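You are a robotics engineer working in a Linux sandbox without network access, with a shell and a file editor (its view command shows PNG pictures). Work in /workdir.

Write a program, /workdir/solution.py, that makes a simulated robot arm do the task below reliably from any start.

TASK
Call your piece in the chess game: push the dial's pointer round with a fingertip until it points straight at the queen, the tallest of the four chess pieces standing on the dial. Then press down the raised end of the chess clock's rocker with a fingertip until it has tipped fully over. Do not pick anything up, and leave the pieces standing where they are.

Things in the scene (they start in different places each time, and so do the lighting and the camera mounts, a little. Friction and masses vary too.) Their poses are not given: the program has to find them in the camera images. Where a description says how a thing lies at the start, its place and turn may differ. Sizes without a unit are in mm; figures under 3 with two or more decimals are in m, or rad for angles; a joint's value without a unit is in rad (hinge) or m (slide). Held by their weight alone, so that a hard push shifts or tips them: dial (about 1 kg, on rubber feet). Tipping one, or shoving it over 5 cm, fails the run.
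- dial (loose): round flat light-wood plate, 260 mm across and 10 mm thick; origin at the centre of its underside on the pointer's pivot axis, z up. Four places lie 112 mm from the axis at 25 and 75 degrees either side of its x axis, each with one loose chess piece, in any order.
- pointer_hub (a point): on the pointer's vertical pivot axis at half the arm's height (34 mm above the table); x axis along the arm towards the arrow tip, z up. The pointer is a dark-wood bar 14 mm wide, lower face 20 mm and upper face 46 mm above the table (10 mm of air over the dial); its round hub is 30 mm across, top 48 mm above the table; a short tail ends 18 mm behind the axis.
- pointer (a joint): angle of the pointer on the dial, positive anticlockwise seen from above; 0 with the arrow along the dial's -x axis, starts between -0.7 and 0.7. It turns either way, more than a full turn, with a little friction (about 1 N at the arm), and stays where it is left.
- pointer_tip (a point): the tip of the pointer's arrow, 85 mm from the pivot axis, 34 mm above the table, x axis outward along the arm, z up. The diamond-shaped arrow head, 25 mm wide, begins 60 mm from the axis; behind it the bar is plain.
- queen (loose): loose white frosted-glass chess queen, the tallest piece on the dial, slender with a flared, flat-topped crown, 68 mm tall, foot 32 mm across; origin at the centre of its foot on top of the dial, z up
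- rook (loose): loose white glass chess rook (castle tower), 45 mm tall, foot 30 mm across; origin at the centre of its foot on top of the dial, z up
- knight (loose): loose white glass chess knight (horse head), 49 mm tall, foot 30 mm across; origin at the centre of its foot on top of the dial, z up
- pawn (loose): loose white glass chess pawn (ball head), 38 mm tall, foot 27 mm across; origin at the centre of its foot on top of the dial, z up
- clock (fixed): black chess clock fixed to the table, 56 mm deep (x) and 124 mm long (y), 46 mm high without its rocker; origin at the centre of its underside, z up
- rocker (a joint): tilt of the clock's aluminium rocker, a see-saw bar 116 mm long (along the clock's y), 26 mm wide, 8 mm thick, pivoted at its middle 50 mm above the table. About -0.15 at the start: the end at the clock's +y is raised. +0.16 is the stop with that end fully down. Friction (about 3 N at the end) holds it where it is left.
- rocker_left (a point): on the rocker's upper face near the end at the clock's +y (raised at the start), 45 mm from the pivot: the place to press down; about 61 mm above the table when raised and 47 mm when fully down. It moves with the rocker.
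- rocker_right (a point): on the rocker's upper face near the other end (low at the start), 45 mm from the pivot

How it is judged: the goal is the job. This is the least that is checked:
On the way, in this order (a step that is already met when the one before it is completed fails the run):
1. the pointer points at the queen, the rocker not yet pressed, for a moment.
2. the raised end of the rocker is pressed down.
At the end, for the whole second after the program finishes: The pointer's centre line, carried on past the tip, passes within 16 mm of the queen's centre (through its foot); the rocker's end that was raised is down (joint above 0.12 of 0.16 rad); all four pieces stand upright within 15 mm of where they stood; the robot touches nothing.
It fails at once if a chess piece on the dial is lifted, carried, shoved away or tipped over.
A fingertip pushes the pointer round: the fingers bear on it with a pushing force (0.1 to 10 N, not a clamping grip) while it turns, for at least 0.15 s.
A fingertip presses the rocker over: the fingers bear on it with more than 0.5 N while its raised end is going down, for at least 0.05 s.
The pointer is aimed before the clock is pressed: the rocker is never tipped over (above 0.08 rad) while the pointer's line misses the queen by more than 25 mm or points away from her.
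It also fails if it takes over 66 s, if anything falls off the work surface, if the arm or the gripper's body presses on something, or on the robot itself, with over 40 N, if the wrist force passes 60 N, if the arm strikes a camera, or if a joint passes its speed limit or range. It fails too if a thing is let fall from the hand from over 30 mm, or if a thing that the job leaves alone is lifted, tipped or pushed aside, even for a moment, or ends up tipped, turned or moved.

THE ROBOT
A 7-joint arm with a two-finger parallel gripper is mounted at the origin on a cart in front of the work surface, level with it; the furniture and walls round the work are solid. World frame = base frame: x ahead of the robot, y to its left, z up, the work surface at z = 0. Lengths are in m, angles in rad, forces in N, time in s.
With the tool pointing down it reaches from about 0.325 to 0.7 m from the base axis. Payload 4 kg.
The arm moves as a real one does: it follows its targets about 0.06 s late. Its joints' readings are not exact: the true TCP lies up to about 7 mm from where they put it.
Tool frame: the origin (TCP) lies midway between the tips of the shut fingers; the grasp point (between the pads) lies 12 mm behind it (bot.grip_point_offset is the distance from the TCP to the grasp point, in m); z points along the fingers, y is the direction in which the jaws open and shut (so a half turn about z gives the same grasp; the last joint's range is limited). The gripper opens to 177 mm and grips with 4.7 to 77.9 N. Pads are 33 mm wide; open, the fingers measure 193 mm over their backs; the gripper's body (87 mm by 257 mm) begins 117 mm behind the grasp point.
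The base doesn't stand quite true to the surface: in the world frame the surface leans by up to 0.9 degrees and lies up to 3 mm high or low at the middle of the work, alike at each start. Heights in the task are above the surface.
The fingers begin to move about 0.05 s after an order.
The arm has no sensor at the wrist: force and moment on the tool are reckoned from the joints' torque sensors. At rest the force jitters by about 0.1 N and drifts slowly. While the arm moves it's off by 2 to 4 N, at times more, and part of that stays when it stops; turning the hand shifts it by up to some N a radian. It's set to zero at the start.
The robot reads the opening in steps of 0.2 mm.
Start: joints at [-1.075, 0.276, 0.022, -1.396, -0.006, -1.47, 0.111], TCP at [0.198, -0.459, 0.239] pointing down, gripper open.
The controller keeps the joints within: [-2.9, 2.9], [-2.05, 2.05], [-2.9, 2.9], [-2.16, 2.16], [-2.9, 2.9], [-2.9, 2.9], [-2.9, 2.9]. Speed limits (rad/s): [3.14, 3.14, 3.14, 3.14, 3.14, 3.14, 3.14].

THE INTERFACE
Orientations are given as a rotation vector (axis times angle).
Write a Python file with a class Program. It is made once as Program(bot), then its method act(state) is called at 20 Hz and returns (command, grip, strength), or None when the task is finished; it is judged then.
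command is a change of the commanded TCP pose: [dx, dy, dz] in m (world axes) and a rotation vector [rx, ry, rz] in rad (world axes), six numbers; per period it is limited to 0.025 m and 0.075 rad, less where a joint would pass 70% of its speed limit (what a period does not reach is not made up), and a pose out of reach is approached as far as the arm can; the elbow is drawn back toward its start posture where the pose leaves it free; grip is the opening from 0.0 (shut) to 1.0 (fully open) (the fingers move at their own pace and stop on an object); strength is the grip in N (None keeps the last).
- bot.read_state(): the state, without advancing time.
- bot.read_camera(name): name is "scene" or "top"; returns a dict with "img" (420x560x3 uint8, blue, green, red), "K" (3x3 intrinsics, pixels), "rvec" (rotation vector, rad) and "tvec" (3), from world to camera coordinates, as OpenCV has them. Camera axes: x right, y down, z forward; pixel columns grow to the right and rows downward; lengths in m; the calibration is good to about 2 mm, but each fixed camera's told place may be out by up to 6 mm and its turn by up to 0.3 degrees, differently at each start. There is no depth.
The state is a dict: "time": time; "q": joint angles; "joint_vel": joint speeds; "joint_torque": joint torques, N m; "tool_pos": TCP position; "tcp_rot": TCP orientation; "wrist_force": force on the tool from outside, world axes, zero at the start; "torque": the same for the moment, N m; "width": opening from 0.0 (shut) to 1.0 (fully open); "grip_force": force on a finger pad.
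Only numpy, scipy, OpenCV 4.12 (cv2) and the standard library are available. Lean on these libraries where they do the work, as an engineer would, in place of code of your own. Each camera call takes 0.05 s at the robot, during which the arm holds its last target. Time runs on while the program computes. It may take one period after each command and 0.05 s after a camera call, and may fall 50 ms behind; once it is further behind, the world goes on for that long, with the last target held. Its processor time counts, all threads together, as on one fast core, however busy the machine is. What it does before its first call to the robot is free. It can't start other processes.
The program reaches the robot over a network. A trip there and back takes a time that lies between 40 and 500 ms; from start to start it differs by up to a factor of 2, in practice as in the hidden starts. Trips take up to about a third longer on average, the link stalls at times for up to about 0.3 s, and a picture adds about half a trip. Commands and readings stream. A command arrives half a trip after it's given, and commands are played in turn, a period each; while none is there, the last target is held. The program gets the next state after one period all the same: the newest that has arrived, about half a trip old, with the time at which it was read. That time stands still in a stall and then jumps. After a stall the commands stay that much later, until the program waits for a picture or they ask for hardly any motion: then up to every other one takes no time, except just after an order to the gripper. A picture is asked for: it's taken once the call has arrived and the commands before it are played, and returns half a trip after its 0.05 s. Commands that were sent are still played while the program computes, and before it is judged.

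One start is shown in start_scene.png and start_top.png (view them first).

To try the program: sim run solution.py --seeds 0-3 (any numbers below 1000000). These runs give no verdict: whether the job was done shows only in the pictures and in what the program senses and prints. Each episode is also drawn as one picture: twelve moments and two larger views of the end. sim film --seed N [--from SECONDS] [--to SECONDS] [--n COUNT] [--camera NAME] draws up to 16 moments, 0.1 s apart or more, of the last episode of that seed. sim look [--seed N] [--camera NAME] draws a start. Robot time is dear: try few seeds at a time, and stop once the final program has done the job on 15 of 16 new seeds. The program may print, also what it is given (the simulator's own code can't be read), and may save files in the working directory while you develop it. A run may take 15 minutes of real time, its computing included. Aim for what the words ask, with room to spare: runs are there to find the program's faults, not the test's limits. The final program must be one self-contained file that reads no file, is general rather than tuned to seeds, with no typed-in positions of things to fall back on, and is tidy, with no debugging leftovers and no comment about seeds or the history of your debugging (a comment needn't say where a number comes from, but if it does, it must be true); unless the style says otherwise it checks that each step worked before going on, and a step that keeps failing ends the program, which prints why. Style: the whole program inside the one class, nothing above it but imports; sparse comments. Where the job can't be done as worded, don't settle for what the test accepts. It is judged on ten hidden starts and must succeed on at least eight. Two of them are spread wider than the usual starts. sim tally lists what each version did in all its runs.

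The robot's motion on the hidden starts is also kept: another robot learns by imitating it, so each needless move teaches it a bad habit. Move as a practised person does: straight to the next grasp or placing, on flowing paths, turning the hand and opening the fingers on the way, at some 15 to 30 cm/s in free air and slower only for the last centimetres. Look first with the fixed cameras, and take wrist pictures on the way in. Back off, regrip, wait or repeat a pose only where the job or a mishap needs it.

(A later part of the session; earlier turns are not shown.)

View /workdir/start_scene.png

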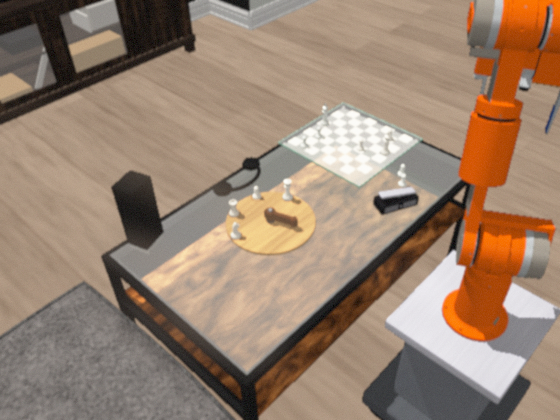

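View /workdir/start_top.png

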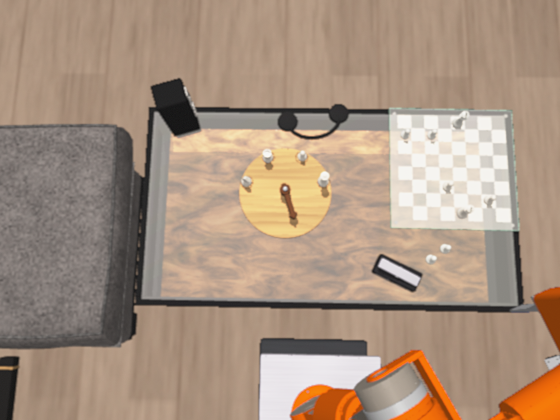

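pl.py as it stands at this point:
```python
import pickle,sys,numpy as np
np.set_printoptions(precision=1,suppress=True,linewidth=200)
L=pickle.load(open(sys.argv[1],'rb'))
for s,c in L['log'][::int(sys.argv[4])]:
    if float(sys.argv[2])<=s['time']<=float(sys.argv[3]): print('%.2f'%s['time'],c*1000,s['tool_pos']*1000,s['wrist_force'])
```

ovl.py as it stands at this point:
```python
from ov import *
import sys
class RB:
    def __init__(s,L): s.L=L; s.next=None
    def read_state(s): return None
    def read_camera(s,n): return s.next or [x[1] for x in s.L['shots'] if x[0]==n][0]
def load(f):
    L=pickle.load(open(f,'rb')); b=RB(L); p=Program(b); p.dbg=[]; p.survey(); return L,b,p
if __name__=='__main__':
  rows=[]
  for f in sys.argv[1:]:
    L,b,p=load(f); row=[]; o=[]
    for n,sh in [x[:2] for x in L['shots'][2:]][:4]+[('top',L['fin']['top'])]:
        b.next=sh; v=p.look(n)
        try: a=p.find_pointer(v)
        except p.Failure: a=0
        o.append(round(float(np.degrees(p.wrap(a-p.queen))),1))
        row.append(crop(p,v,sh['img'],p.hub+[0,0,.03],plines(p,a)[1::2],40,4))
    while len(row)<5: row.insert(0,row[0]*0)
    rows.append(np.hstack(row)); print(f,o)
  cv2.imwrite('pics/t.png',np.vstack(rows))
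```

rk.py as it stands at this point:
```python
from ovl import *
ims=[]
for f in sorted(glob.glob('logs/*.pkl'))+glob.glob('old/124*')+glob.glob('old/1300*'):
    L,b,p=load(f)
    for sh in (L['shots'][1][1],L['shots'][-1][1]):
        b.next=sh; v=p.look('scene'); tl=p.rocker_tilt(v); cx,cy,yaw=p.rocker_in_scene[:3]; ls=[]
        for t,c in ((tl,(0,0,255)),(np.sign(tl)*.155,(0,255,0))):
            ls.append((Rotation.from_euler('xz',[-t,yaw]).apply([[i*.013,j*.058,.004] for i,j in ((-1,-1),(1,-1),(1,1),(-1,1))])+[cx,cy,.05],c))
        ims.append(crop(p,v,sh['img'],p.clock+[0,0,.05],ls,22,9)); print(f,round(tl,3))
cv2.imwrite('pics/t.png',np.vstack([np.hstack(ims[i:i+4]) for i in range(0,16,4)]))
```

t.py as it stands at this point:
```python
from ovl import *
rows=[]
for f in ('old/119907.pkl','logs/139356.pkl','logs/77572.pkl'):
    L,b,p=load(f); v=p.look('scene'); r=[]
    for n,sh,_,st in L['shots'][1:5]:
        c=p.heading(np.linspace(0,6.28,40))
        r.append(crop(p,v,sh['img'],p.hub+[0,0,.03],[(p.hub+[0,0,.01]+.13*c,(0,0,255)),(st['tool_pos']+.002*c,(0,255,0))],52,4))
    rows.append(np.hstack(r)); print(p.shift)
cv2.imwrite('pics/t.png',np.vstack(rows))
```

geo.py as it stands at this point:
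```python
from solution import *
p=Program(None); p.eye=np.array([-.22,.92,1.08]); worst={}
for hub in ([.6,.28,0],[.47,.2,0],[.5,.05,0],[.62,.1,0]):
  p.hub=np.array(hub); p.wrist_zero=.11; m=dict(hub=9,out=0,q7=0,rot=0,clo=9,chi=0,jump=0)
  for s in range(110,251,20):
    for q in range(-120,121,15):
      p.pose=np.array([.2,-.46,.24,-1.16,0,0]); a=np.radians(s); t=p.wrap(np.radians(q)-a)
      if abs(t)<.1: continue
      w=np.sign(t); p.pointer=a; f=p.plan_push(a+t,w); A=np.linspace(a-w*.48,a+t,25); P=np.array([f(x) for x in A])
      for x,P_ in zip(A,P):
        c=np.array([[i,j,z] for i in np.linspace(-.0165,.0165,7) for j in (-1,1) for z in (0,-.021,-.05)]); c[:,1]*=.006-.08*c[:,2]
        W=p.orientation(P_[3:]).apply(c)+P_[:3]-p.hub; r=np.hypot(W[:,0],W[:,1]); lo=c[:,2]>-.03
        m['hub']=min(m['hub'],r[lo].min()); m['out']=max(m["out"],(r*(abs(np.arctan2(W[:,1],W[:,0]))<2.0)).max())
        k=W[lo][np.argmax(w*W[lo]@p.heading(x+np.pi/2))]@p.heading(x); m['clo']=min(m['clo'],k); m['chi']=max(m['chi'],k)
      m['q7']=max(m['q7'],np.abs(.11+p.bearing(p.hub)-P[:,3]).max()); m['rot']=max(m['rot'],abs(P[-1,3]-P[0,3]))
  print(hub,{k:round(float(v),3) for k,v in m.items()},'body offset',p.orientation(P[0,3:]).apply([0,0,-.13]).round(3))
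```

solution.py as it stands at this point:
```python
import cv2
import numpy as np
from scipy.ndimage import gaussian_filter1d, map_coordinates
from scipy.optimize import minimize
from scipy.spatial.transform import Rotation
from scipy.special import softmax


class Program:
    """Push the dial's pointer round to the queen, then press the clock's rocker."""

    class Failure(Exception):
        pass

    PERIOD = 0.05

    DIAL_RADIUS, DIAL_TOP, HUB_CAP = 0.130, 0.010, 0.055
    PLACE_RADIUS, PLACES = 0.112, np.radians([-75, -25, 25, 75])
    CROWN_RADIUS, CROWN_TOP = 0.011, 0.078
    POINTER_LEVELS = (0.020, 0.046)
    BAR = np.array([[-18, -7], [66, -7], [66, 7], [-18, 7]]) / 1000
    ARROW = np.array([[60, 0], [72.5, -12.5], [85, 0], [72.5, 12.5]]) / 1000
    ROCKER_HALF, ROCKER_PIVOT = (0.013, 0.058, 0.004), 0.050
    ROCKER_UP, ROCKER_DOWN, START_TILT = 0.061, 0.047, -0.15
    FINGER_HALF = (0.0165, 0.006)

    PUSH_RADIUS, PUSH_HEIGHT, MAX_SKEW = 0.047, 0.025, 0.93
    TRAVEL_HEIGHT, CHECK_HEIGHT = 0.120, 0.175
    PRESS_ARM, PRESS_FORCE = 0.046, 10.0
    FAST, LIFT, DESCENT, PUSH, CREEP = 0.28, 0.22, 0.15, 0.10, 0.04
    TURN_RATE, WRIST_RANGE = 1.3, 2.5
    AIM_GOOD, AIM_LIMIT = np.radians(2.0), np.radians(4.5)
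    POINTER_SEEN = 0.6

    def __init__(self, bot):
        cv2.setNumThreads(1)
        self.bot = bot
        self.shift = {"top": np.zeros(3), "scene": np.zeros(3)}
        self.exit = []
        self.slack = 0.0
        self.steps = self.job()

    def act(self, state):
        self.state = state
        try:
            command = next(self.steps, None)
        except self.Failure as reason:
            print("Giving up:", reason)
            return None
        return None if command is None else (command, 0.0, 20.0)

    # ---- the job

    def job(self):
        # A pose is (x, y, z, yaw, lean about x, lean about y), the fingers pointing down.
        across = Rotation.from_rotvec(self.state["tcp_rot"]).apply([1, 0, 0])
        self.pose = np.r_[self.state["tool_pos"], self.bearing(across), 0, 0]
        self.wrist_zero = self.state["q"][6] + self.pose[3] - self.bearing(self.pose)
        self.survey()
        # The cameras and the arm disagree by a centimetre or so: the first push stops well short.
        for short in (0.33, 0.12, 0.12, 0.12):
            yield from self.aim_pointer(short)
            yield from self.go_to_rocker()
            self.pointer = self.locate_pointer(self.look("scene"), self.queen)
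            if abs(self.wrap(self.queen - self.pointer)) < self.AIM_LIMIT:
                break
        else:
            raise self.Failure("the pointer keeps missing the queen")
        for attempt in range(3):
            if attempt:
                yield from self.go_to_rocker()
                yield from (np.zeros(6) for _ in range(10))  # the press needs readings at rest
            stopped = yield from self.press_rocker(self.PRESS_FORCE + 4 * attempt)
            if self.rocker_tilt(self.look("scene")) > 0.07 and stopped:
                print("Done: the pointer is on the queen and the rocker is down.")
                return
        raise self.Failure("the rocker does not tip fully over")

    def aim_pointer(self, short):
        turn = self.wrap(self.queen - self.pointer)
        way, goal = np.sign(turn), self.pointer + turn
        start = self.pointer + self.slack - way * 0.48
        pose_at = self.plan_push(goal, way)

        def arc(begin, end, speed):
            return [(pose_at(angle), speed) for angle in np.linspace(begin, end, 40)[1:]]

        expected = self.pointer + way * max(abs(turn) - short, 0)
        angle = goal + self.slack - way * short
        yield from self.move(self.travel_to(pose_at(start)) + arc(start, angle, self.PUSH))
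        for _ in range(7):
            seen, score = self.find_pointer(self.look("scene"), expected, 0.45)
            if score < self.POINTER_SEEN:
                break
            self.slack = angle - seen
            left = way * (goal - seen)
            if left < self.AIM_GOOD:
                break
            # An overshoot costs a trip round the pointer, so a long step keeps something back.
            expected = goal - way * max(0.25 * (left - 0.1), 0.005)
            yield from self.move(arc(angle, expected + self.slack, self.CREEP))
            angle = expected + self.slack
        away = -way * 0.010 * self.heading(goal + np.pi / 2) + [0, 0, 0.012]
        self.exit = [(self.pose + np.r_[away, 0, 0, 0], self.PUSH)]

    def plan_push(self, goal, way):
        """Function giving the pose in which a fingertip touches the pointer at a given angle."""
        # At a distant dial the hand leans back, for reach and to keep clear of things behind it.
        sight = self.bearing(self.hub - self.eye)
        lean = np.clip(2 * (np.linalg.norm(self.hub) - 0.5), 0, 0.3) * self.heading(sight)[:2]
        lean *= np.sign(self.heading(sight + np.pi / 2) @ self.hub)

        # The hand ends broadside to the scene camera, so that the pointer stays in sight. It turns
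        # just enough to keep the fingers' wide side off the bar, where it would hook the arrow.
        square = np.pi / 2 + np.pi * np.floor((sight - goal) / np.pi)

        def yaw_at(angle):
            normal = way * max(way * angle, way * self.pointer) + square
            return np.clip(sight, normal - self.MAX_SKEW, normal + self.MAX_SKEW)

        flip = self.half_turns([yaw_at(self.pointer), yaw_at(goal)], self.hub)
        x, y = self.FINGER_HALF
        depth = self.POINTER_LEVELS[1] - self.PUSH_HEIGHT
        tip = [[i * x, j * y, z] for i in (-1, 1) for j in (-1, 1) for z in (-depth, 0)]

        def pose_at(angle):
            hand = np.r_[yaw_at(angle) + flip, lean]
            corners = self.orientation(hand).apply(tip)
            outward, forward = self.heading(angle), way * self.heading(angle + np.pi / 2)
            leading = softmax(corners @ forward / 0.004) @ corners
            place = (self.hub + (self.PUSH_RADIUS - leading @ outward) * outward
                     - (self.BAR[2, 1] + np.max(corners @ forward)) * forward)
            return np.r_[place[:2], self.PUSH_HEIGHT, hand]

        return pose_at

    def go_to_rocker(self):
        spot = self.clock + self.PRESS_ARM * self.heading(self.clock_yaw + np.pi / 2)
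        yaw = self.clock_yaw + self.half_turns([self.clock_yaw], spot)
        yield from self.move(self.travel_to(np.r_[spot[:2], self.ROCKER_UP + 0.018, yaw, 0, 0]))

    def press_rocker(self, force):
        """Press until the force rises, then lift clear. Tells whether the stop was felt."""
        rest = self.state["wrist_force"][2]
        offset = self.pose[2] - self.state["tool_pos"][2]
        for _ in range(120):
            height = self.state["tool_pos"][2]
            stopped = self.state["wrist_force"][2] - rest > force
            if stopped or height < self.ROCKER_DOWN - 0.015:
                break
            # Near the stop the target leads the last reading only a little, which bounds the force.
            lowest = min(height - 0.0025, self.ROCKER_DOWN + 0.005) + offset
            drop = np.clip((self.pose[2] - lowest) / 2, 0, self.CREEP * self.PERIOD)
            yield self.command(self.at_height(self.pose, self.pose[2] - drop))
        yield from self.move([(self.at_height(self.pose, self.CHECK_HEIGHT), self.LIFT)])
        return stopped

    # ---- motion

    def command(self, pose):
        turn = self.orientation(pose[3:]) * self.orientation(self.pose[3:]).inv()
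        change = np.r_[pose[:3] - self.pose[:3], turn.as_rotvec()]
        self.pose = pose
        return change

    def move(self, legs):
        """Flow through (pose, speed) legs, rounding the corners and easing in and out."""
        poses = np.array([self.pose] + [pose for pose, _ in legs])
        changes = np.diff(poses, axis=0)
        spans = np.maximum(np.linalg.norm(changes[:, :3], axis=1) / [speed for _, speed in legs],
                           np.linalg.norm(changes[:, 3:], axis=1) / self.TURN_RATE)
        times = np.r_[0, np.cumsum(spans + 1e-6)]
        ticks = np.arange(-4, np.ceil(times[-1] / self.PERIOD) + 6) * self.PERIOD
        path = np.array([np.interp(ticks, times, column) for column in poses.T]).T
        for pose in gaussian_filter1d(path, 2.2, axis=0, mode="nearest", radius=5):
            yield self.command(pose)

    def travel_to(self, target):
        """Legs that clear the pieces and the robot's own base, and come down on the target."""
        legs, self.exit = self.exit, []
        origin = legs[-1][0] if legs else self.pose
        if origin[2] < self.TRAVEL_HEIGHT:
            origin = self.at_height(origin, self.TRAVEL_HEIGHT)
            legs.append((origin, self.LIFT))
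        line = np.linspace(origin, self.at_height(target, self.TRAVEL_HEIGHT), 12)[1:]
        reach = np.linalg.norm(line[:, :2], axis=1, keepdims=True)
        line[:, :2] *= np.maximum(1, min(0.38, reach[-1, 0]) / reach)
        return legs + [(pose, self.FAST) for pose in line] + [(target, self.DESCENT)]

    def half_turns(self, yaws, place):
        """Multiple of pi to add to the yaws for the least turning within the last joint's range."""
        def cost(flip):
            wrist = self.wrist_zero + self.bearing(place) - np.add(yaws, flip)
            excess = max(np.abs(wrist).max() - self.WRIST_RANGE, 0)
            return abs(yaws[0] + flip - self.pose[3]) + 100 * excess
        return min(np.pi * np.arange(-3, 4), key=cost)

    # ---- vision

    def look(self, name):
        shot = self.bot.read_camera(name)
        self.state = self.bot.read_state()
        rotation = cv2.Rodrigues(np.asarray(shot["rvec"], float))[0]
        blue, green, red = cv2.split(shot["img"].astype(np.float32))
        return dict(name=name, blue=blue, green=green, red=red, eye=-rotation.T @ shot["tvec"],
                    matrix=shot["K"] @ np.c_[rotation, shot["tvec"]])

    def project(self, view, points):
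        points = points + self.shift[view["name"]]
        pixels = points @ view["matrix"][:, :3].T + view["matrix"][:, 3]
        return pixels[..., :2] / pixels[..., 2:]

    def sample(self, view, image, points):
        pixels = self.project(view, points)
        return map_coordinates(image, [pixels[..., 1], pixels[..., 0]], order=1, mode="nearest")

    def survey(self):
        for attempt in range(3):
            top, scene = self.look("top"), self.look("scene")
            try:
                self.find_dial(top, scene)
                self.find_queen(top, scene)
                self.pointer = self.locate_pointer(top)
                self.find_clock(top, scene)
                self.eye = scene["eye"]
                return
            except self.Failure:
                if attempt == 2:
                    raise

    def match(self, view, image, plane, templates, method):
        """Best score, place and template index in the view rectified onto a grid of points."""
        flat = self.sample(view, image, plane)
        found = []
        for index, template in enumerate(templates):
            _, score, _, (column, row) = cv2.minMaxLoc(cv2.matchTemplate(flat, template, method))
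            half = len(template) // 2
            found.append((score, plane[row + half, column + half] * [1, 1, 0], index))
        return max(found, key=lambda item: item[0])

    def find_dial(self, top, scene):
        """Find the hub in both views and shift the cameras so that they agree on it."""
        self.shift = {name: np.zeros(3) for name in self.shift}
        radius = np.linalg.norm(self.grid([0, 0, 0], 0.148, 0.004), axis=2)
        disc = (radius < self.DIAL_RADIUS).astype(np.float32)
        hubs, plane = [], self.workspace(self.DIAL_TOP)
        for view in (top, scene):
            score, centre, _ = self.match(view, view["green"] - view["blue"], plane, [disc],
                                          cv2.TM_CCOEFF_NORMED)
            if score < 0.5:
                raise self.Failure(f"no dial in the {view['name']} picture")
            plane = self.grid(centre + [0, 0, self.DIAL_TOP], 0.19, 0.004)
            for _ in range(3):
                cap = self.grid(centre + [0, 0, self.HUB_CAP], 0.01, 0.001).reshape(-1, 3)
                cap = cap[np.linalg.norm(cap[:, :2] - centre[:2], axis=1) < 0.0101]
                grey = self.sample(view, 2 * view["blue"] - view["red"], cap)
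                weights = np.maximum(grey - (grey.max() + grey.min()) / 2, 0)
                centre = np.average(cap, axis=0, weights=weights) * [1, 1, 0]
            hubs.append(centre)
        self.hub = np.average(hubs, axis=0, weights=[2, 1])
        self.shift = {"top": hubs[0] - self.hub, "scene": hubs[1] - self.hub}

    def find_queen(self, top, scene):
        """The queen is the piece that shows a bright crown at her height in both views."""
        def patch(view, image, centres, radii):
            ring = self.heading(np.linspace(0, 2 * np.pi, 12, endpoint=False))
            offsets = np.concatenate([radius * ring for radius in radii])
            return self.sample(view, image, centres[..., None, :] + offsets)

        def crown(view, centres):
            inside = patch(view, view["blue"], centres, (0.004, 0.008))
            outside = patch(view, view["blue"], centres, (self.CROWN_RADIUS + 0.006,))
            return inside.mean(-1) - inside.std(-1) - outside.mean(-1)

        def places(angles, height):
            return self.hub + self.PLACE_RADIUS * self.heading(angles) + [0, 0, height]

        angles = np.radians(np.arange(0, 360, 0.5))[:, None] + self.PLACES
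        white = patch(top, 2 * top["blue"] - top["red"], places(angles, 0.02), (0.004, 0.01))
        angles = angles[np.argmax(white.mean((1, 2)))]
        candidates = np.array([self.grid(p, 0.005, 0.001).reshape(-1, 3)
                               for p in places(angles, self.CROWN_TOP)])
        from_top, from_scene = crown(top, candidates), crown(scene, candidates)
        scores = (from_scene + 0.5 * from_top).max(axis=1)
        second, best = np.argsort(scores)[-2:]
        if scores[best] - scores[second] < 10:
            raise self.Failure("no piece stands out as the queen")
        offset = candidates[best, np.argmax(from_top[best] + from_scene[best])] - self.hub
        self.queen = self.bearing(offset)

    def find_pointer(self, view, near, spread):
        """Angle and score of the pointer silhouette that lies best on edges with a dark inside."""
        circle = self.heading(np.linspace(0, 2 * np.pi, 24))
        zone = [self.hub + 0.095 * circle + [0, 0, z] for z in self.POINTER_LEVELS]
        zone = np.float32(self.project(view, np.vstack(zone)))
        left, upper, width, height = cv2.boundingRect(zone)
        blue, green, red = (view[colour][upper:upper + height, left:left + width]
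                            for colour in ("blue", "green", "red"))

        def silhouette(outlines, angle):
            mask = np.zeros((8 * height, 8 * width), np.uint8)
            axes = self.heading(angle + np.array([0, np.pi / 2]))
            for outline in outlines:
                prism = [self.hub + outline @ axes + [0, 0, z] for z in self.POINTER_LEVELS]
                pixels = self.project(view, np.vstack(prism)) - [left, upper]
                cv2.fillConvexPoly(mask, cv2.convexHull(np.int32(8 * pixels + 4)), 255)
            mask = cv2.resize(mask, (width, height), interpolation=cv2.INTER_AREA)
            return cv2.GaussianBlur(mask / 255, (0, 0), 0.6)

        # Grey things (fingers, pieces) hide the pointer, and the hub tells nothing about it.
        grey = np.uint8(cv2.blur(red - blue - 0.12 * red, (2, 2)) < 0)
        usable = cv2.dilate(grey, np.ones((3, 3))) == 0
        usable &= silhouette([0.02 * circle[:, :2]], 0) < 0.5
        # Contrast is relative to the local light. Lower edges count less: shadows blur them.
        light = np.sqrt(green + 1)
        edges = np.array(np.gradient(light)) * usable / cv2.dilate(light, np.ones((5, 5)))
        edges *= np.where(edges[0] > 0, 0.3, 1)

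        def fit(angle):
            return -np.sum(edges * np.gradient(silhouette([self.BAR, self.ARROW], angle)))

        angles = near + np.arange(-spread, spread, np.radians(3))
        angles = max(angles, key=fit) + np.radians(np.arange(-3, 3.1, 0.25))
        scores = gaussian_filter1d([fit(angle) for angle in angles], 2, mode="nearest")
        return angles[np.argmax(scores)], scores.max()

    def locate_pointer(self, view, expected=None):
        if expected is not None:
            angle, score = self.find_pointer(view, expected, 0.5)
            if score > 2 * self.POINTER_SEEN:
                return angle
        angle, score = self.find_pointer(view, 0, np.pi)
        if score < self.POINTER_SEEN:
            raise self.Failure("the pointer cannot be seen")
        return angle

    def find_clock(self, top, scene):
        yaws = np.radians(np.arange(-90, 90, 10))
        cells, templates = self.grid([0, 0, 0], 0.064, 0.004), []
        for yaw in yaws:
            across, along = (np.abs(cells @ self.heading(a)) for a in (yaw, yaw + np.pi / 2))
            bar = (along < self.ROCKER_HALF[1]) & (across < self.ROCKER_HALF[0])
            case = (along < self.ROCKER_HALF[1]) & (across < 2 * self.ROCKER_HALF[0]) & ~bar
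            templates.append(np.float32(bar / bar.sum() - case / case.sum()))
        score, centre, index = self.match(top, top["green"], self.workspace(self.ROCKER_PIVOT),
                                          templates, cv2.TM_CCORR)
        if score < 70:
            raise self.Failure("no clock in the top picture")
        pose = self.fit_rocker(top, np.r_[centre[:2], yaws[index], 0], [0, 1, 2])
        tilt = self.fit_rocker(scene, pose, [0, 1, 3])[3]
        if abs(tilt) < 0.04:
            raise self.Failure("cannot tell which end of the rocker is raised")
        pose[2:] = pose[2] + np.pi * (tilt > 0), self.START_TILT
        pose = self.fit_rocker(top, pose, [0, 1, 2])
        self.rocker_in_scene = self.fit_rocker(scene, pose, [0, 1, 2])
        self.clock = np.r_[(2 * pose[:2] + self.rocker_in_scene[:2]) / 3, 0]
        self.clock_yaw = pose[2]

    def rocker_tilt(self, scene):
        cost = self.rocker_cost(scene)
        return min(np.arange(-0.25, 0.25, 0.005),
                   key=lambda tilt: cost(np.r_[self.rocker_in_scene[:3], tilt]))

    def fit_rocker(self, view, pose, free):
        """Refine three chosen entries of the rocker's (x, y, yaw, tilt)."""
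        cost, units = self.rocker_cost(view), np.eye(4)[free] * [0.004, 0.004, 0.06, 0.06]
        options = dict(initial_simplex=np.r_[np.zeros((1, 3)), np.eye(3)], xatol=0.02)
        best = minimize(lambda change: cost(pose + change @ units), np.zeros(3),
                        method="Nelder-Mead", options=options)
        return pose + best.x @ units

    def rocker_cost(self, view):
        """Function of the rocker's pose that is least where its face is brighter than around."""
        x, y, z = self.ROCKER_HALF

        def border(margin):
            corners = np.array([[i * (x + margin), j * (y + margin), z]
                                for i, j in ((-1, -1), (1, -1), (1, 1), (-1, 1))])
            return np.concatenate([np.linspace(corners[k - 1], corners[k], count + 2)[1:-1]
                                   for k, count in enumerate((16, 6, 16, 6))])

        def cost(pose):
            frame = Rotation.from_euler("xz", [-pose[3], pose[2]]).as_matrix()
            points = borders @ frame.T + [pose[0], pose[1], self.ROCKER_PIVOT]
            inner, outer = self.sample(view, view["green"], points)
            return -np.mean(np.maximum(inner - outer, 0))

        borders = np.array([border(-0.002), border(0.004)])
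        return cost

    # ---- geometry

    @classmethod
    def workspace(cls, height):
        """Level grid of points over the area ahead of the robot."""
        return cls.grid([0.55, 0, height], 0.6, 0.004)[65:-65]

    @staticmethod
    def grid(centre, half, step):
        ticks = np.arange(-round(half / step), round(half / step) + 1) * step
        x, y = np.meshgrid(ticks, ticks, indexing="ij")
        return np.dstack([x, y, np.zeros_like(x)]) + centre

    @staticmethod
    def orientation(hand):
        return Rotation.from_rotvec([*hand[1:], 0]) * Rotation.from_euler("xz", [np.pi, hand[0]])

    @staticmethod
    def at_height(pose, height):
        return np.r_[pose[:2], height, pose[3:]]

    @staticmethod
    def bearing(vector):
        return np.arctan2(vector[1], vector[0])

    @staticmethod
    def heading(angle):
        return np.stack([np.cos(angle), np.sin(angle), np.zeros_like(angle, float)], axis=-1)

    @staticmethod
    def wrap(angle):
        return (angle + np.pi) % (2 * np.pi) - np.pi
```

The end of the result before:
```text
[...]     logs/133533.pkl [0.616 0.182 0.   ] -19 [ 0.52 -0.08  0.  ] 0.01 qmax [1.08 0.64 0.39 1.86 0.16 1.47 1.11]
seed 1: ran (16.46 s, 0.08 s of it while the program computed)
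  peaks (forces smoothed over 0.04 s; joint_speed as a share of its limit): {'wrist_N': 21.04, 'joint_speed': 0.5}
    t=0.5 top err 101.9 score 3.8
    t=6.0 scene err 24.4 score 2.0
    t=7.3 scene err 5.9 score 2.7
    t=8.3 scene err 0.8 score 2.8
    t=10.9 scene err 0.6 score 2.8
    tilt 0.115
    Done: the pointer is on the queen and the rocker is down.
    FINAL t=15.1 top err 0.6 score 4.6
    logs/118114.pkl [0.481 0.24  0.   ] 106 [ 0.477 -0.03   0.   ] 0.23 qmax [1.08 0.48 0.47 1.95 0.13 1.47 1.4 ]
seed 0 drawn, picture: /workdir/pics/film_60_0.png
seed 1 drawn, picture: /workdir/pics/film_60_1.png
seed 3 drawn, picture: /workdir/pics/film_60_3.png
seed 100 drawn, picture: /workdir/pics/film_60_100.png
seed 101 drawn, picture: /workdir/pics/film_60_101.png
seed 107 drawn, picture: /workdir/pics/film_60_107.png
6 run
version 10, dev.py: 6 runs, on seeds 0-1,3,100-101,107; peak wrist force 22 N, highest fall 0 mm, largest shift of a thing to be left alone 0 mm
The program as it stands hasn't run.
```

```bash
cd /workdir; python3 pl.py logs/77572.pkl 12.2 20 3; python3 ovl.py logs/*.pkl
```

View /workdir/pics/t.png

```text
12.22 [571.7 -32.1  79. ] [572.4 -30.6  91.9] [ 1.4  4.5 -2.5]
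12.65 [571.7 -32.1  75. ] [570.6 -33.2  81.6] [3.4 2.4 0.6]
12.80 [571.7 -32.1  69. ] [570.7 -33.3  81.2] [3.6 1.7 1. ]
12.95 [571.7 -32.1  63. ] [570.7 -33.2  76.7] [2.9 3.1 0.3]
13.09 [571.7 -32.1  57. ] [571.  -33.3  72.5] [3.1 2.7 1.7]
13.25 [571.7 -32.1  51.2] [571.  -33.3  66. ] [ 3.6  4.7 -0.3]
13.40 [571.7 -32.1  49.6] [570.8 -33.3  59.3] [4.1 3.4 1.8]
13.55 [571.7 -32.1  49.4] [570.8 -32.5  54.7] [3.  3.6 4.2]
13.70 [571.7 -32.1  48.4] [570.8 -32.3  53. ] [3.7 2.4 4. ]
13.85 [571.7 -32.1  47.1] [570.8 -32.2  51.7] [4.5 2.8 4.6]
14.00 [571.7 -32.1  45.7] [570.7 -32.1  50.2] [4.7 4.4 3.5]
14.15 [571.7 -32.1  44.4] [570.7 -32.   49.1] [4.3 5.8 4.3]
14.29 [571.7 -32.1  43.5] [570.7 -32.   48.3] [2.7 6.3 5.2]
14.44 [571.7 -32.1  42.6] [570.7 -32.   47.4] [3.  7.  4.7]
14.60 [571.7 -32.1  41.9] [570.7 -32.2  46.7] [4.7 9.2 3.8]
14.74 [571.7 -32.1  41.1] [570.6 -32.6  46. ] [5.5 9.5 3.9]
14.89 [571.7 -32.1  40.8] [570.6 -32.6  45.8] [ 4.6 10.9  7.4]
15.04 [571.7 -32.1  40.6] [570.6 -32.6  45.7] [ 4.5 11.   9. ]
15.19 [571.7 -32.1  40.6] [570.6 -32.6  45.7] [ 4.6 11.1  9.7]
15.35 [571.7 -32.1  40.6] [570.6 -32.6  45.7] [ 4.6 11.1  9.7]
15.50 [571.7 -32.1  40.6] [570.6 -32.6  45.7] [ 4.4 11.   9.5]
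15.65 [571.7 -32.1  40.6] [570.7 -32.6  45.7] [ 4.4 11.   9.6]
15.80 [571.7 -32.1  40.6] [570.6 -32.6  45.7] [ 4.5 11.   9.8]
15.94 [571.7 -32.1  40.6] [570.7 -32.6  45.7] [ 4.5 11.3  9.8]
16.09 [571.7 -32.1  40.6] [570.6 -32.6  45.7] [ 4.5 11.2  9.9]
16.25 [571.7 -32.1  40.6] [570.6 -32.6  45.7] [ 4.5 11.   9.8]
16.40 [571.7 -32.1  40.6] [570.7 -32.6  45.7] [ 4.5 11.1  9.9]
16.55 [571.7 -32.1  40.6] [570.6 -32.6  45.7] [ 4.4 11.   9.8]
16.68 [571.7 -32.1  40.6] [570.6 -32.5  45.7] [ 4.4 11.1  9.9]
16.84 [571.7 -32.1  40.6] [570.6 -32.6  45.7] [ 4.3 11.1  9.8]
17.00 [571.7 -32.1  40.6] [570.6 -32.6  45.7] [ 4.5 11.2  9.8]
17.15 [571.7 -32.1  40.6] [570.6 -32.5  45.7] [ 4.6 11.1  9.9]
17.30 [571.7 -32.1  40.6] [570.6 -32.5  45.7] [ 4.3 11.3  9.8]
17.45 [571.7 -32.1  40.6] [570.6 -32.5  45.7] [ 4.5 11.2 10.1]
17.60 [571.7 -32.1  40.6] [570.6 -32.6  45.7] [ 4.5 11.2  9.9]
17.75 [571.7 -32.1  40.6] [570.6 -32.5  45.7] [ 4.4 11.2 10.1]
17.90 [571.7 -32.1  40.6] [570.6 -32.6  45.7] [ 4.3 11.3  9.8]
18.05 [571.7 -32.1  40.6] [570.6 -32.6  45.7] [ 4.2 11.2  9.8]
18.20 [571.7 -32.1  40.6] [570.6 -32.6  45.7] [ 4.2 11.1  9.7]
18.35 [571.7 -32.1  40.6] [570.6 -32.5  45.7] [ 4.1 11.1  9.8]
18.49 [571.7 -32.1  40.6] [570.6 -32.5  45.7] [ 4.2 11.3  9.7]
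18.64 [571.7 -32.1  41.3] [570.6 -32.5  45.7] [ 4.  11.2  9.5]
18.80 [571.7 -32.1  49.8] [570.6 -32.5  45.7] [ 4.1 11.   9.7]
18.95 [571.7 -32.1  74.3] [570.7 -32.8  45.9] [3.2 8.6 1.3]
19.09 [571.7 -32.1 106.6] [565.4 -38.7  55. ] [ 2.1  1.9 -3.6]
19.25 [571.7 -32.1 139. ] [568.7 -37.9  84.7] [3.7 2.3 0.9]
19.40 [571.7 -32.1 164.4] [569.  -37.9 117.8] [ 4.4  4.1 -2.1]
19.55 [571.7 -32.1 174. ] [569.3 -38.  149.4] [ 3.8  2.7 -1.1]
19.68 [571.7 -32.1 175. ] [569.6 -38.  169.6] [4.5 3.3 1.1]
Traceback (most recent call last):
  File "/workdir/ovl.py", line 15, in <module>
    try: a=p.find_pointer(v)
           ~~~~~~~~~~~~~~^^^
TypeError: Program.find_pointer() missing 2 required positional arguments: 'near' and 'spread'
```

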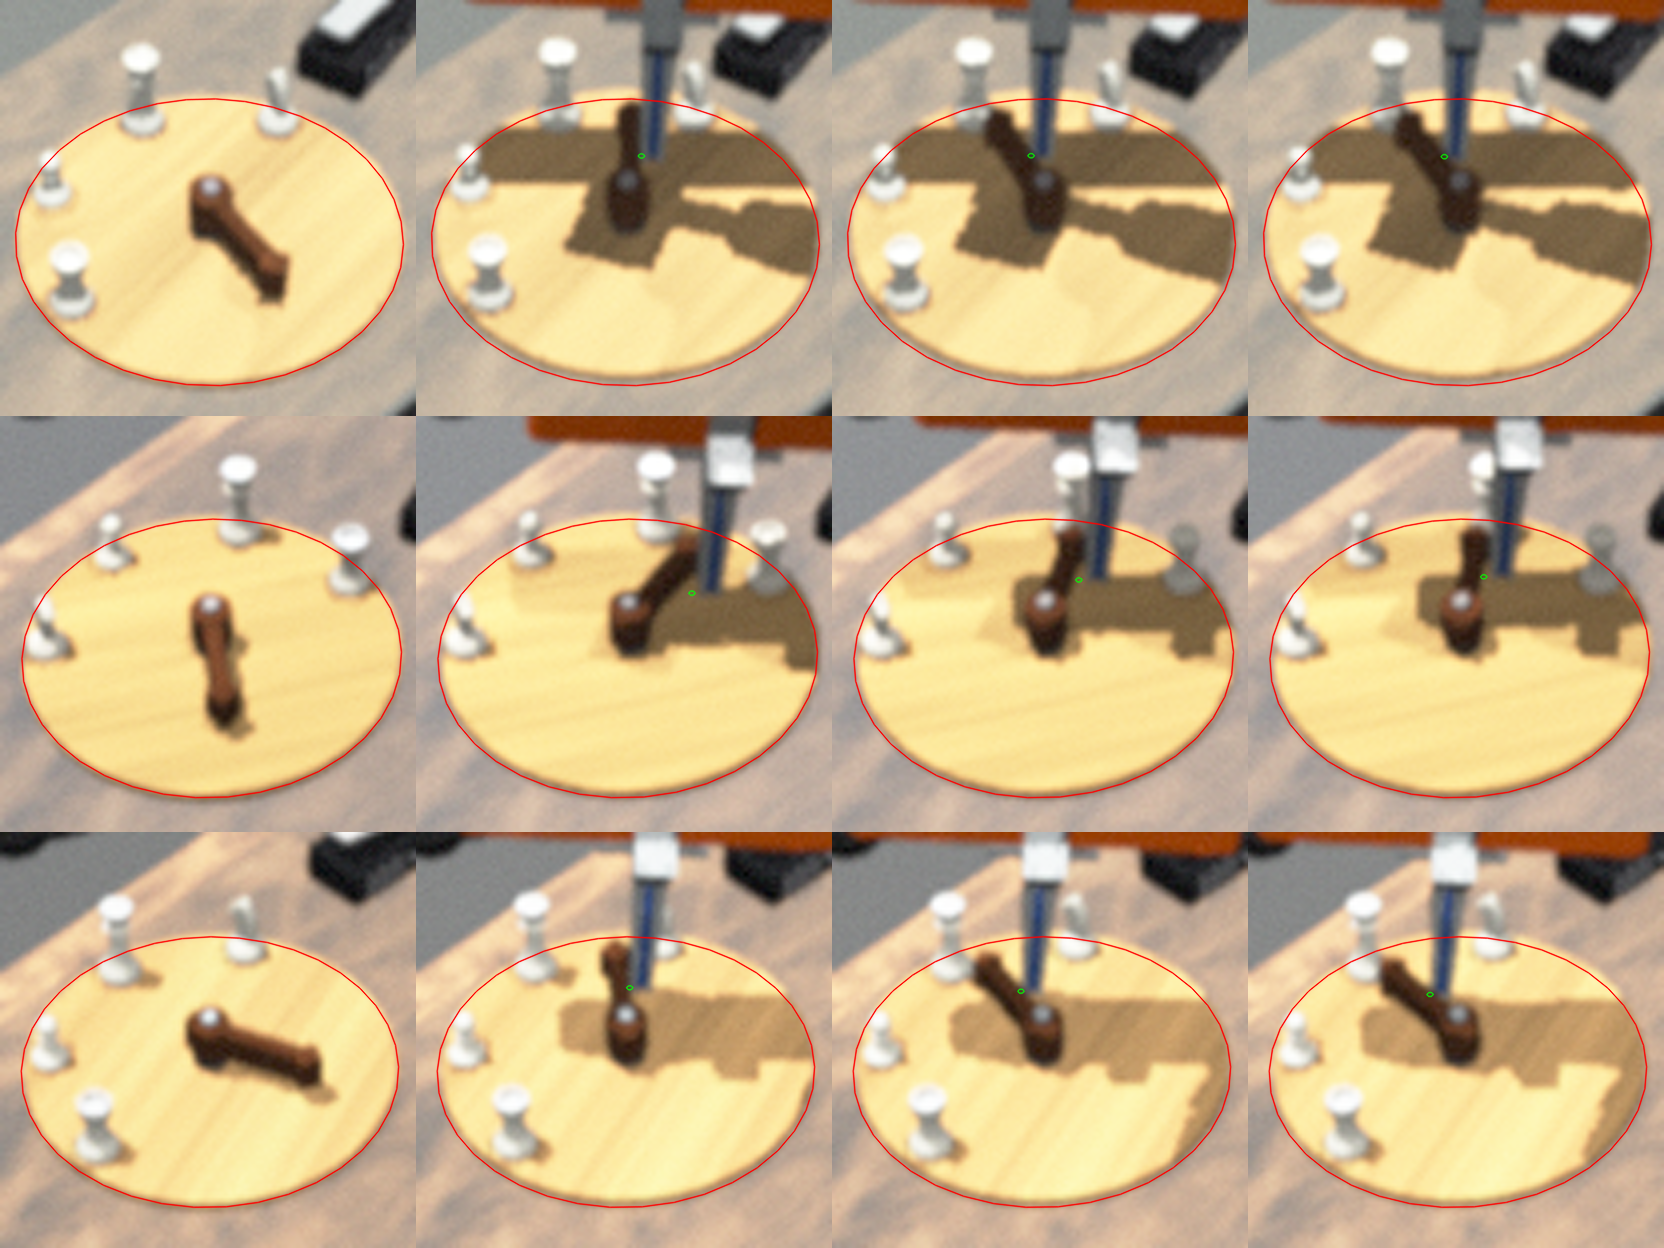

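```bash
cd /workdir; python3 - <<'E'
s=open('solution.py').read()
def rep(a,b):
    global s
    assert s.count(a)==1,a
    s=s.replace(a,b)
def between(a,b,new):
    global s
    i=s.index(a); j=s.index(b,i); s=s[:i]+new+s[j:]
between("        sight = self.bearing(self.hub - self.eye)","\n        # The hand ends","""        lean = np.clip(2 * (np.linalg.norm(self.hub) - 0.52), 0, 0.26)
        lean = lean * self.heading(self.bearing(self.hub) - np.pi / 2)[:2]
""")
rep("        square = np.pi / 2 +","        sight = self.bearing(self.hub - self.eye)\n        square = np.pi / 2 +")
rep("""            place = (self.hub + (self.PUSH_RADIUS - leading @ outward) * outward
                     - (self.BAR[2, 1] + np.max(corners @ forward)) * forward)
""","""            radius = min(self.PUSH_RADIUS - leading @ outward, self.MAX_RADIUS)
            behind = self.BAR[2, 1] + np.max(corners @ forward)
            place = self.hub + radius * outward - behind * forward
""")
rep("PUSH_RADIUS, PUSH_HEIGHT, MAX_SKEW = 0.047, 0.025, 0.93","PUSH_RADIUS, PUSH_HEIGHT, MAX_RADIUS, MAX_SKEW = 0.047, 0.025, 0.051, 0.93")
between("            # Near the stop","            yield self.command(self.at_height","""            # Readings come late: near the stop the target only creeps ahead of them.
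            lead = height + offset - self.pose[2]
            room = max(0.0025, height - self.ROCKER_DOWN - 0.005) - lead
            drop = np.clip(room / 2, 0.00025, self.CREEP * self.PERIOD) if room > -0.003 else 0
""")
open('solution.py','w').write(s)
E
sed -i 's/(0,-.021,-.05)/(0,-.021,-.034)/; s/c\[:,2\]>-.03/c[:,2]>-.03/' geo.py; python3 geo.py
sed -i 's/try: a=p.find_pointer(v)/try: a=p.find_pointer(v,p.queen,.8)[0]/' ovl.py
mv logs/* old; cat solution.py wrap.txt > dev.py && sim run dev.py --seeds 0,5,107,12 | grep -v -e printed; sim tally | tail -2; python3 ovl.py logs/*.pkl
```

View /workdir/pics/t.png

```text
[0.6, 0.28, 0] {'hub': 0.031, 'out': 0.08, 'q7': 2.409, 'rot': 3.054, 'clo': 0.033, 'chi': 0.055, 'jump': 0.0} body offset [-0.03  -0.014  0.126]
[0.47, 0.2, 0] {'hub': 0.032, 'out': 0.075, 'q7': 2.375, 'rot': 3.054, 'clo': 0.036, 'chi': 0.055, 'jump': 0.0} body offset [-0.   -0.    0.13]
[0.5, 0.05, 0] {'hub': 0.032, 'out': 0.075, 'q7': 2.351, 'rot': 3.054, 'clo': 0.036, 'chi': 0.055, 'jump': 0.0} body offset [-0.   -0.    0.13]
[0.62, 0.1, 0] {'hub': 0.031, 'out': 0.078, 'q7': 2.64, 'rot': 3.054, 'clo': 0.035, 'chi': 0.054, 'jump': 0.0} body offset [-0.028 -0.004  0.127]
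seed 0: ran (16.57 s, 0.08 s of it while the program computed)
  peaks (forces smoothed over 0.04 s; joint_speed as a share of its limit): {'wrist_N': 17.06, 'joint_speed': 0.29}
    t=0.5 top err -139.5 score 3.7
    t=6.5 scene err -26.9 score 2.2
    t=7.7 scene err -8.8 score 2.0
    t=8.7 scene err -0.6 score 2.2
    t=11.4 scene err 0.1 score 2.5
    tilt 0.165
    Done: the pointer is on the queen and the rocker is down.
    FINAL t=15.2 top err -0.2 score 4.5
    logs/124147.pkl [0.595 0.267 0.   ] -59 [ 0.509 -0.093  0.   ] -0.08 qmax [1.08 0.51 0.44 1.94 0.29 1.47 1.8 ]
seed 5: ran (15.55 s, 0.08 s of it while the program computed)
  peaks (forces smoothed over 0.04 s; joint_speed as a share of its limit): {'wrist_N': 22.53, 'joint_speed': 0.3}
    t=0.4 top err -75.0 score 4.0
    t=5.8 scene err -19.4 score 2.6
    t=6.8 scene err -7.5 score 2.9
    t=7.7 scene err -1.7 score 3.0
    t=10.6 scene err -1.4 score 4.4
    tilt 0.205
    Done: the pointer is on the queen and the rocker is down.
    FINAL t=14.2 top err -2.2 score 4.4
    logs/130059.pkl [0.565 0.287 0.   ] -90 [ 0.4   -0.147  0.   ] -0.19 qmax [1.08 0.46 0.48 1.99 0.29 1.47 1.58]
seed 107: ran (17.15 s, 0.07 s of it while the program computed)
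  peaks (forces smoothed over 0.04 s; joint_speed as a share of its limit): {'wrist_N': 14.63, 'joint_speed': 0.45}
    t=0.5 top err -152.2 score 4.0
    t=6.7 scene err -35.2 score 2.1
    t=8.2 scene err -1.6 score 2.7
    t=11.6 scene err -2.6 score 3.2
    tilt 0.170
    Done: the pointer is on the queen and the rocker is down.
    FINAL t=15.8 top err -3.9 score 4.0
    logs/77572.pkl [0.513 0.175 0.   ] -10 [ 0.569 -0.078  0.   ] -0.05 qmax [1.08 0.58 0.48 1.94 0.27 1.47 1.88]
seed 12: ran (15.41 s, 0.08 s of it while the program computed)
  peaks (forces smoothed over 0.04 s; joint_speed as a share of its limit): {'wrist_N': 17.62, 'joint_speed': 0.55}
    t=0.5 top err -71.6 score 3.6
    t=5.7 scene err -21.2 score 2.0
    t=6.8 scene err -5.1 score 2.1
    t=7.7 scene err -1.8 score 2.1
    t=10.2 scene err -1.6 score 3.6
    tilt 0.080
    Done: the pointer is on the queen and the rocker is down.
    FINAL t=14.0 top err -2.9 score 4.2
    logs/94303.pkl [0.605 0.209 0.   ] -97 [ 0.544 -0.071  0.   ] 0.39 qmax [1.08 0.46 0.42 1.94 0.27 1.47 1.45]
seed 0 drawn, picture: /workdir/pics/film_64_0.png
seed 5 drawn, picture: /workdir/pics/film_64_5.png
seed 12 drawn, picture: /workdir/pics/film_64_12.png
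seed 107 drawn, picture: /workdir/pics/film_64_107.png
4 run
version 11, dev.py: 4 runs, on seeds 0,5,12,107; peak wrist force 22 N, highest fall 0 mm, largest shift of a thing to be left alone 0 mm
The program as it stands hasn't run.
logs/124147.pkl [-26.8, -8.8, -0.6, 0.2, -0.3]
logs/130059.pkl [-19.6, -7.3, -1.8, -1.3, -2.1]
logs/77572.pkl [-35.1, -1.8, -2.6, -2.6, -3.8]
logs/94303.pkl [-21.1, -5.1, -1.8, -1.8, -2.8]
```

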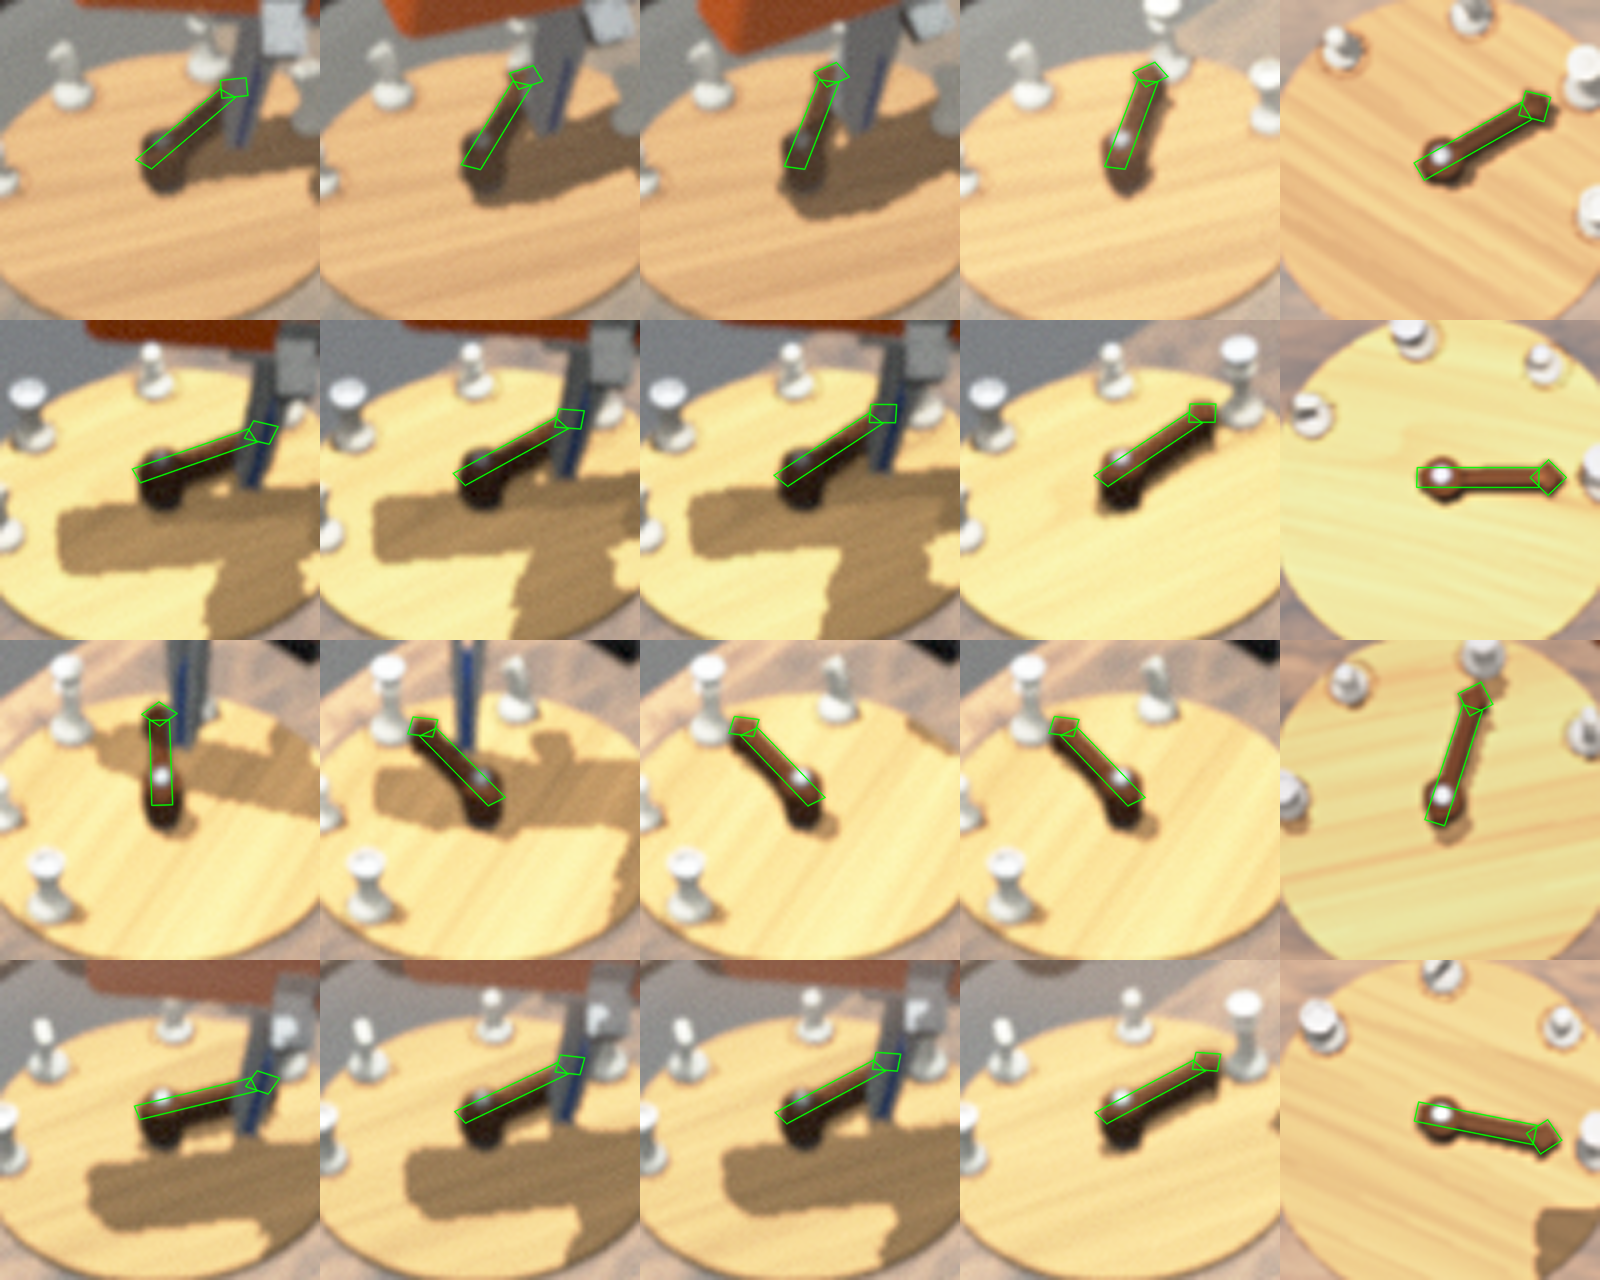

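```bash
cd /workdir; cat > rk.py <<'E'
from ovl import *
np.set_printoptions(precision=3,suppress=True,linewidth=200)
F=sorted(glob.glob('logs/*.pkl'))+sorted(glob.glob('old/*.pkl')); ims=[]; T=[]
for f in F:
    L,b,p=load(f); b.next=L['shots'][-1][1]; v=p.look('scene'); t0=p.rocker_tilt(v); r=[t0]
    for fn in (np.sqrt,np.log):
        w=dict(v,green=fn(v['green']+10)); r.append(p.rocker_tilt(w))
    T.append(r)
    if t0<.125:
        cx,cy,yaw=p.rocker_in_scene[:3]
        ims.append(crop(p,v,b.next['img'],p.clock+[0,0,.05],[(Rotation.from_euler('xz',[-t,yaw]).apply([[i*.013,j*.058,.004] for i,j in ((-1,-1),(1,-1),(1,1),(-1,1))])+[cx,cy,.05],c) for t,c in ((t0,(0,0,255)),(.16,(0,255,0)))],22,7))
print(np.array(T).T); cv2.imwrite('pics/t.png',np.hstack(ims))
E
python3 rk.py
```

View /workdir/pics/t.png

```text
[[0.165 0.205 0.17  0.08  0.205 0.115 0.155 0.16  0.13  0.215 0.185 0.15  0.045 0.12  0.155 0.17  0.165 0.13  0.095 0.16  0.115]
 [0.17  0.215 0.19  0.09  0.215 0.13  0.165 0.17  0.15  0.22  0.205 0.16  0.09  0.14  0.165 0.19  0.19  0.145 0.115 0.17  0.125]
 [0.175 0.215 0.2   0.09  0.23  0.165 0.2   0.175 0.18  0.24  0.23  0.185 0.11  0.17  0.17  0.215 0.205 0.17  0.145 0.185 0.15 ]]
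```

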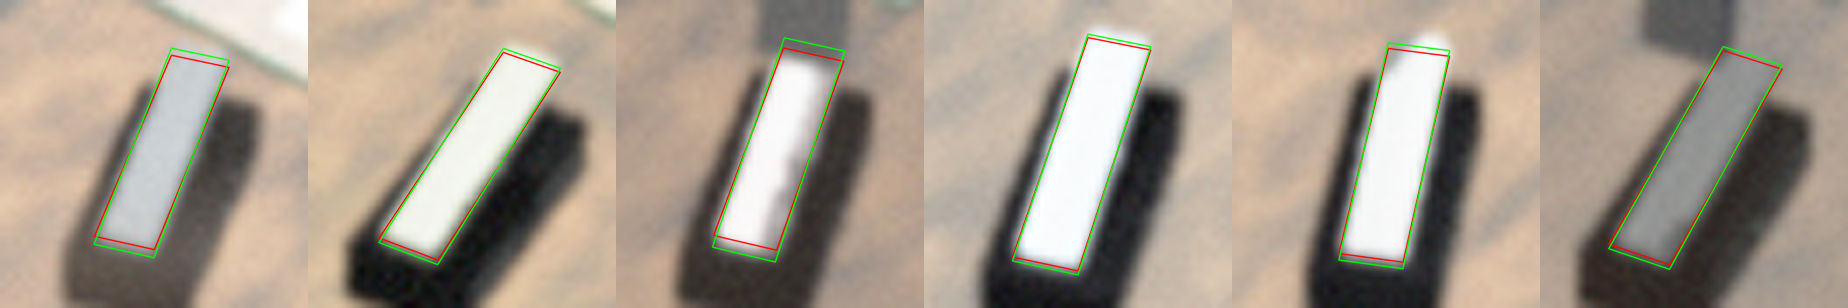

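```bash
cd /workdir; python3 - <<'E'
s=open('solution.py').read()
def rep(a,b):
    global s
    assert s.count(a)==1,a
    s=s.replace(a,b)
rep("""            if self.rocker_tilt(self.look("scene")) > 0.07 and stopped:
                print("Done: the pointer is on the queen and the rocker is down.")
""","""            # The picture shows that the rocker went past level, the force that it met its stop.
            if self.rocker_tilt(self.look("scene")) > 0.03 and stopped:
                print(f"Done: pointer {np.degrees(miss):.1f} degrees off the queen, rocker down.")
""")
rep("""            if abs(self.wrap(self.queen - self.pointer)) < self.AIM_LIMIT:""","""            miss = abs(self.wrap(self.queen - self.pointer))
            if miss < self.AIM_LIMIT:""")
rep("np.radians(2.0)","np.radians(1.7)"); rep("max(0.25 * (left - 0.1), 0.005)","max(0.25 * (left - 0.1), 0)")
rep("abs(tilt) < 0.04","abs(tilt) < 0.02")
open('solution.py','w').write(s)
E
cat > t.py <<'E'
from ovl import *
o=[]
for f in glob.glob('logs/*.pkl')+glob.glob('old/*.pkl'):
    L,b,p=load(f); pose=p.fit_rocker(p.look('top'),np.r_[p.clock[:2],p.clock_yaw,0],[0,1,2]); o.append((round(p.clock_yaw,2),round(p.fit_rocker(p.look('scene'),pose,[0,1,3])[3],3)))
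print(np.array(sorted(o)).T)
E
python3 t.py; cat solution.py wrap.txt > dev.py; cat >> dev.py <<'E'
    def aim_pointer(self, short):
        d = np.sign(self.wrap(self.queen - self.pointer)) * 0.17 if short > 0.2 else 0
        self.queen += d
        yield from super().aim_pointer(short)
        self.queen -= d
E
sim run dev.py --seeds 3,7 | grep -v printed; sim tally | tail -2
```

```text
[[-0.19  -0.19  -0.11  -0.1   -0.08  -0.08  -0.07  -0.05  -0.05   0.01
   0.01   0.19   0.22   0.22   0.23   0.28   0.33   0.39   0.43   0.45
   0.52 ]
 [-0.094 -0.094 -0.121 -0.122 -0.122 -0.122 -0.112 -0.119 -0.119 -0.108
  -0.099 -0.106 -0.103 -0.095 -0.124 -0.105 -0.109 -0.098 -0.092 -0.137
  -0.181]]
seed 3: ran (21.71 s, 0.07 s of it while the program computed)
  peaks (forces smoothed over 0.04 s; joint_speed as a share of its limit): {'wrist_N': 18.22, 'joint_speed': 0.58}
    t=0.5 top err -171.1 score 4.2
    t=6.4 scene err 4.6 score 2.4
    t=7.2 scene err 1.0 score 2.3
    t=9.7 scene err 10.1 score 3.2
    t=12.3 scene err 5.3 score 2.2
    t=13.3 scene err 3.5 score 2.3
    t=14.2 scene err -1.8 score 2.4
    t=16.6 scene err -2.4 score 3.1
    tilt 0.155
    Done: pointer 2.4 degrees off the queen, rocker down.
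    FINAL t=20.3 top err -3.4 score 4.7
    logs/119907.pkl [0.476 0.206 0.   ] -19 [ 0.532 -0.011  0.   ] 0.22 qmax [1.08 0.56 0.48 1.95 0.14 1.47 1.42]
seed 7: ran (22.11 s, 0.08 s of it while the program computed)
  peaks (forces smoothed over 0.04 s; joint_speed as a share of its limit): {'wrist_N': 23.01, 'joint_speed': 0.45}
    t=0.5 top err 113.0 score 3.9
    t=6.1 scene err 27.9 score 3.0
    t=7.4 scene err 0.5 score 2.8
    t=10.1 scene err -8.6 score 3.7
    t=13.1 scene err -6.4 score 3.4
    t=14.1 scene err 0.3 score 3.4
    t=16.8 scene err 2.6 score 3.9
    tilt 0.105
    Done: pointer 2.6 degrees off the queen, rocker down.
    FINAL t=20.7 top err 1.1 score 4.5
    logs/97391.pkl [0.597 0.165 0.   ] 58 [ 0.442 -0.028  0.   ] 0.28 qmax [1.08 0.65 0.41 1.94 0.2  1.47 1.21]
seed 3 drawn, picture: /workdir/pics/film_66_3.png
seed 7 drawn, picture: /workdir/pics/film_66_7.png
2 run
version 12, dev.py: 2 runs, on seeds 3,7; peak wrist force 23 N, highest fall 0 mm, largest shift of a thing to be left alone 0 mm
The program as it stands hasn't run.
```

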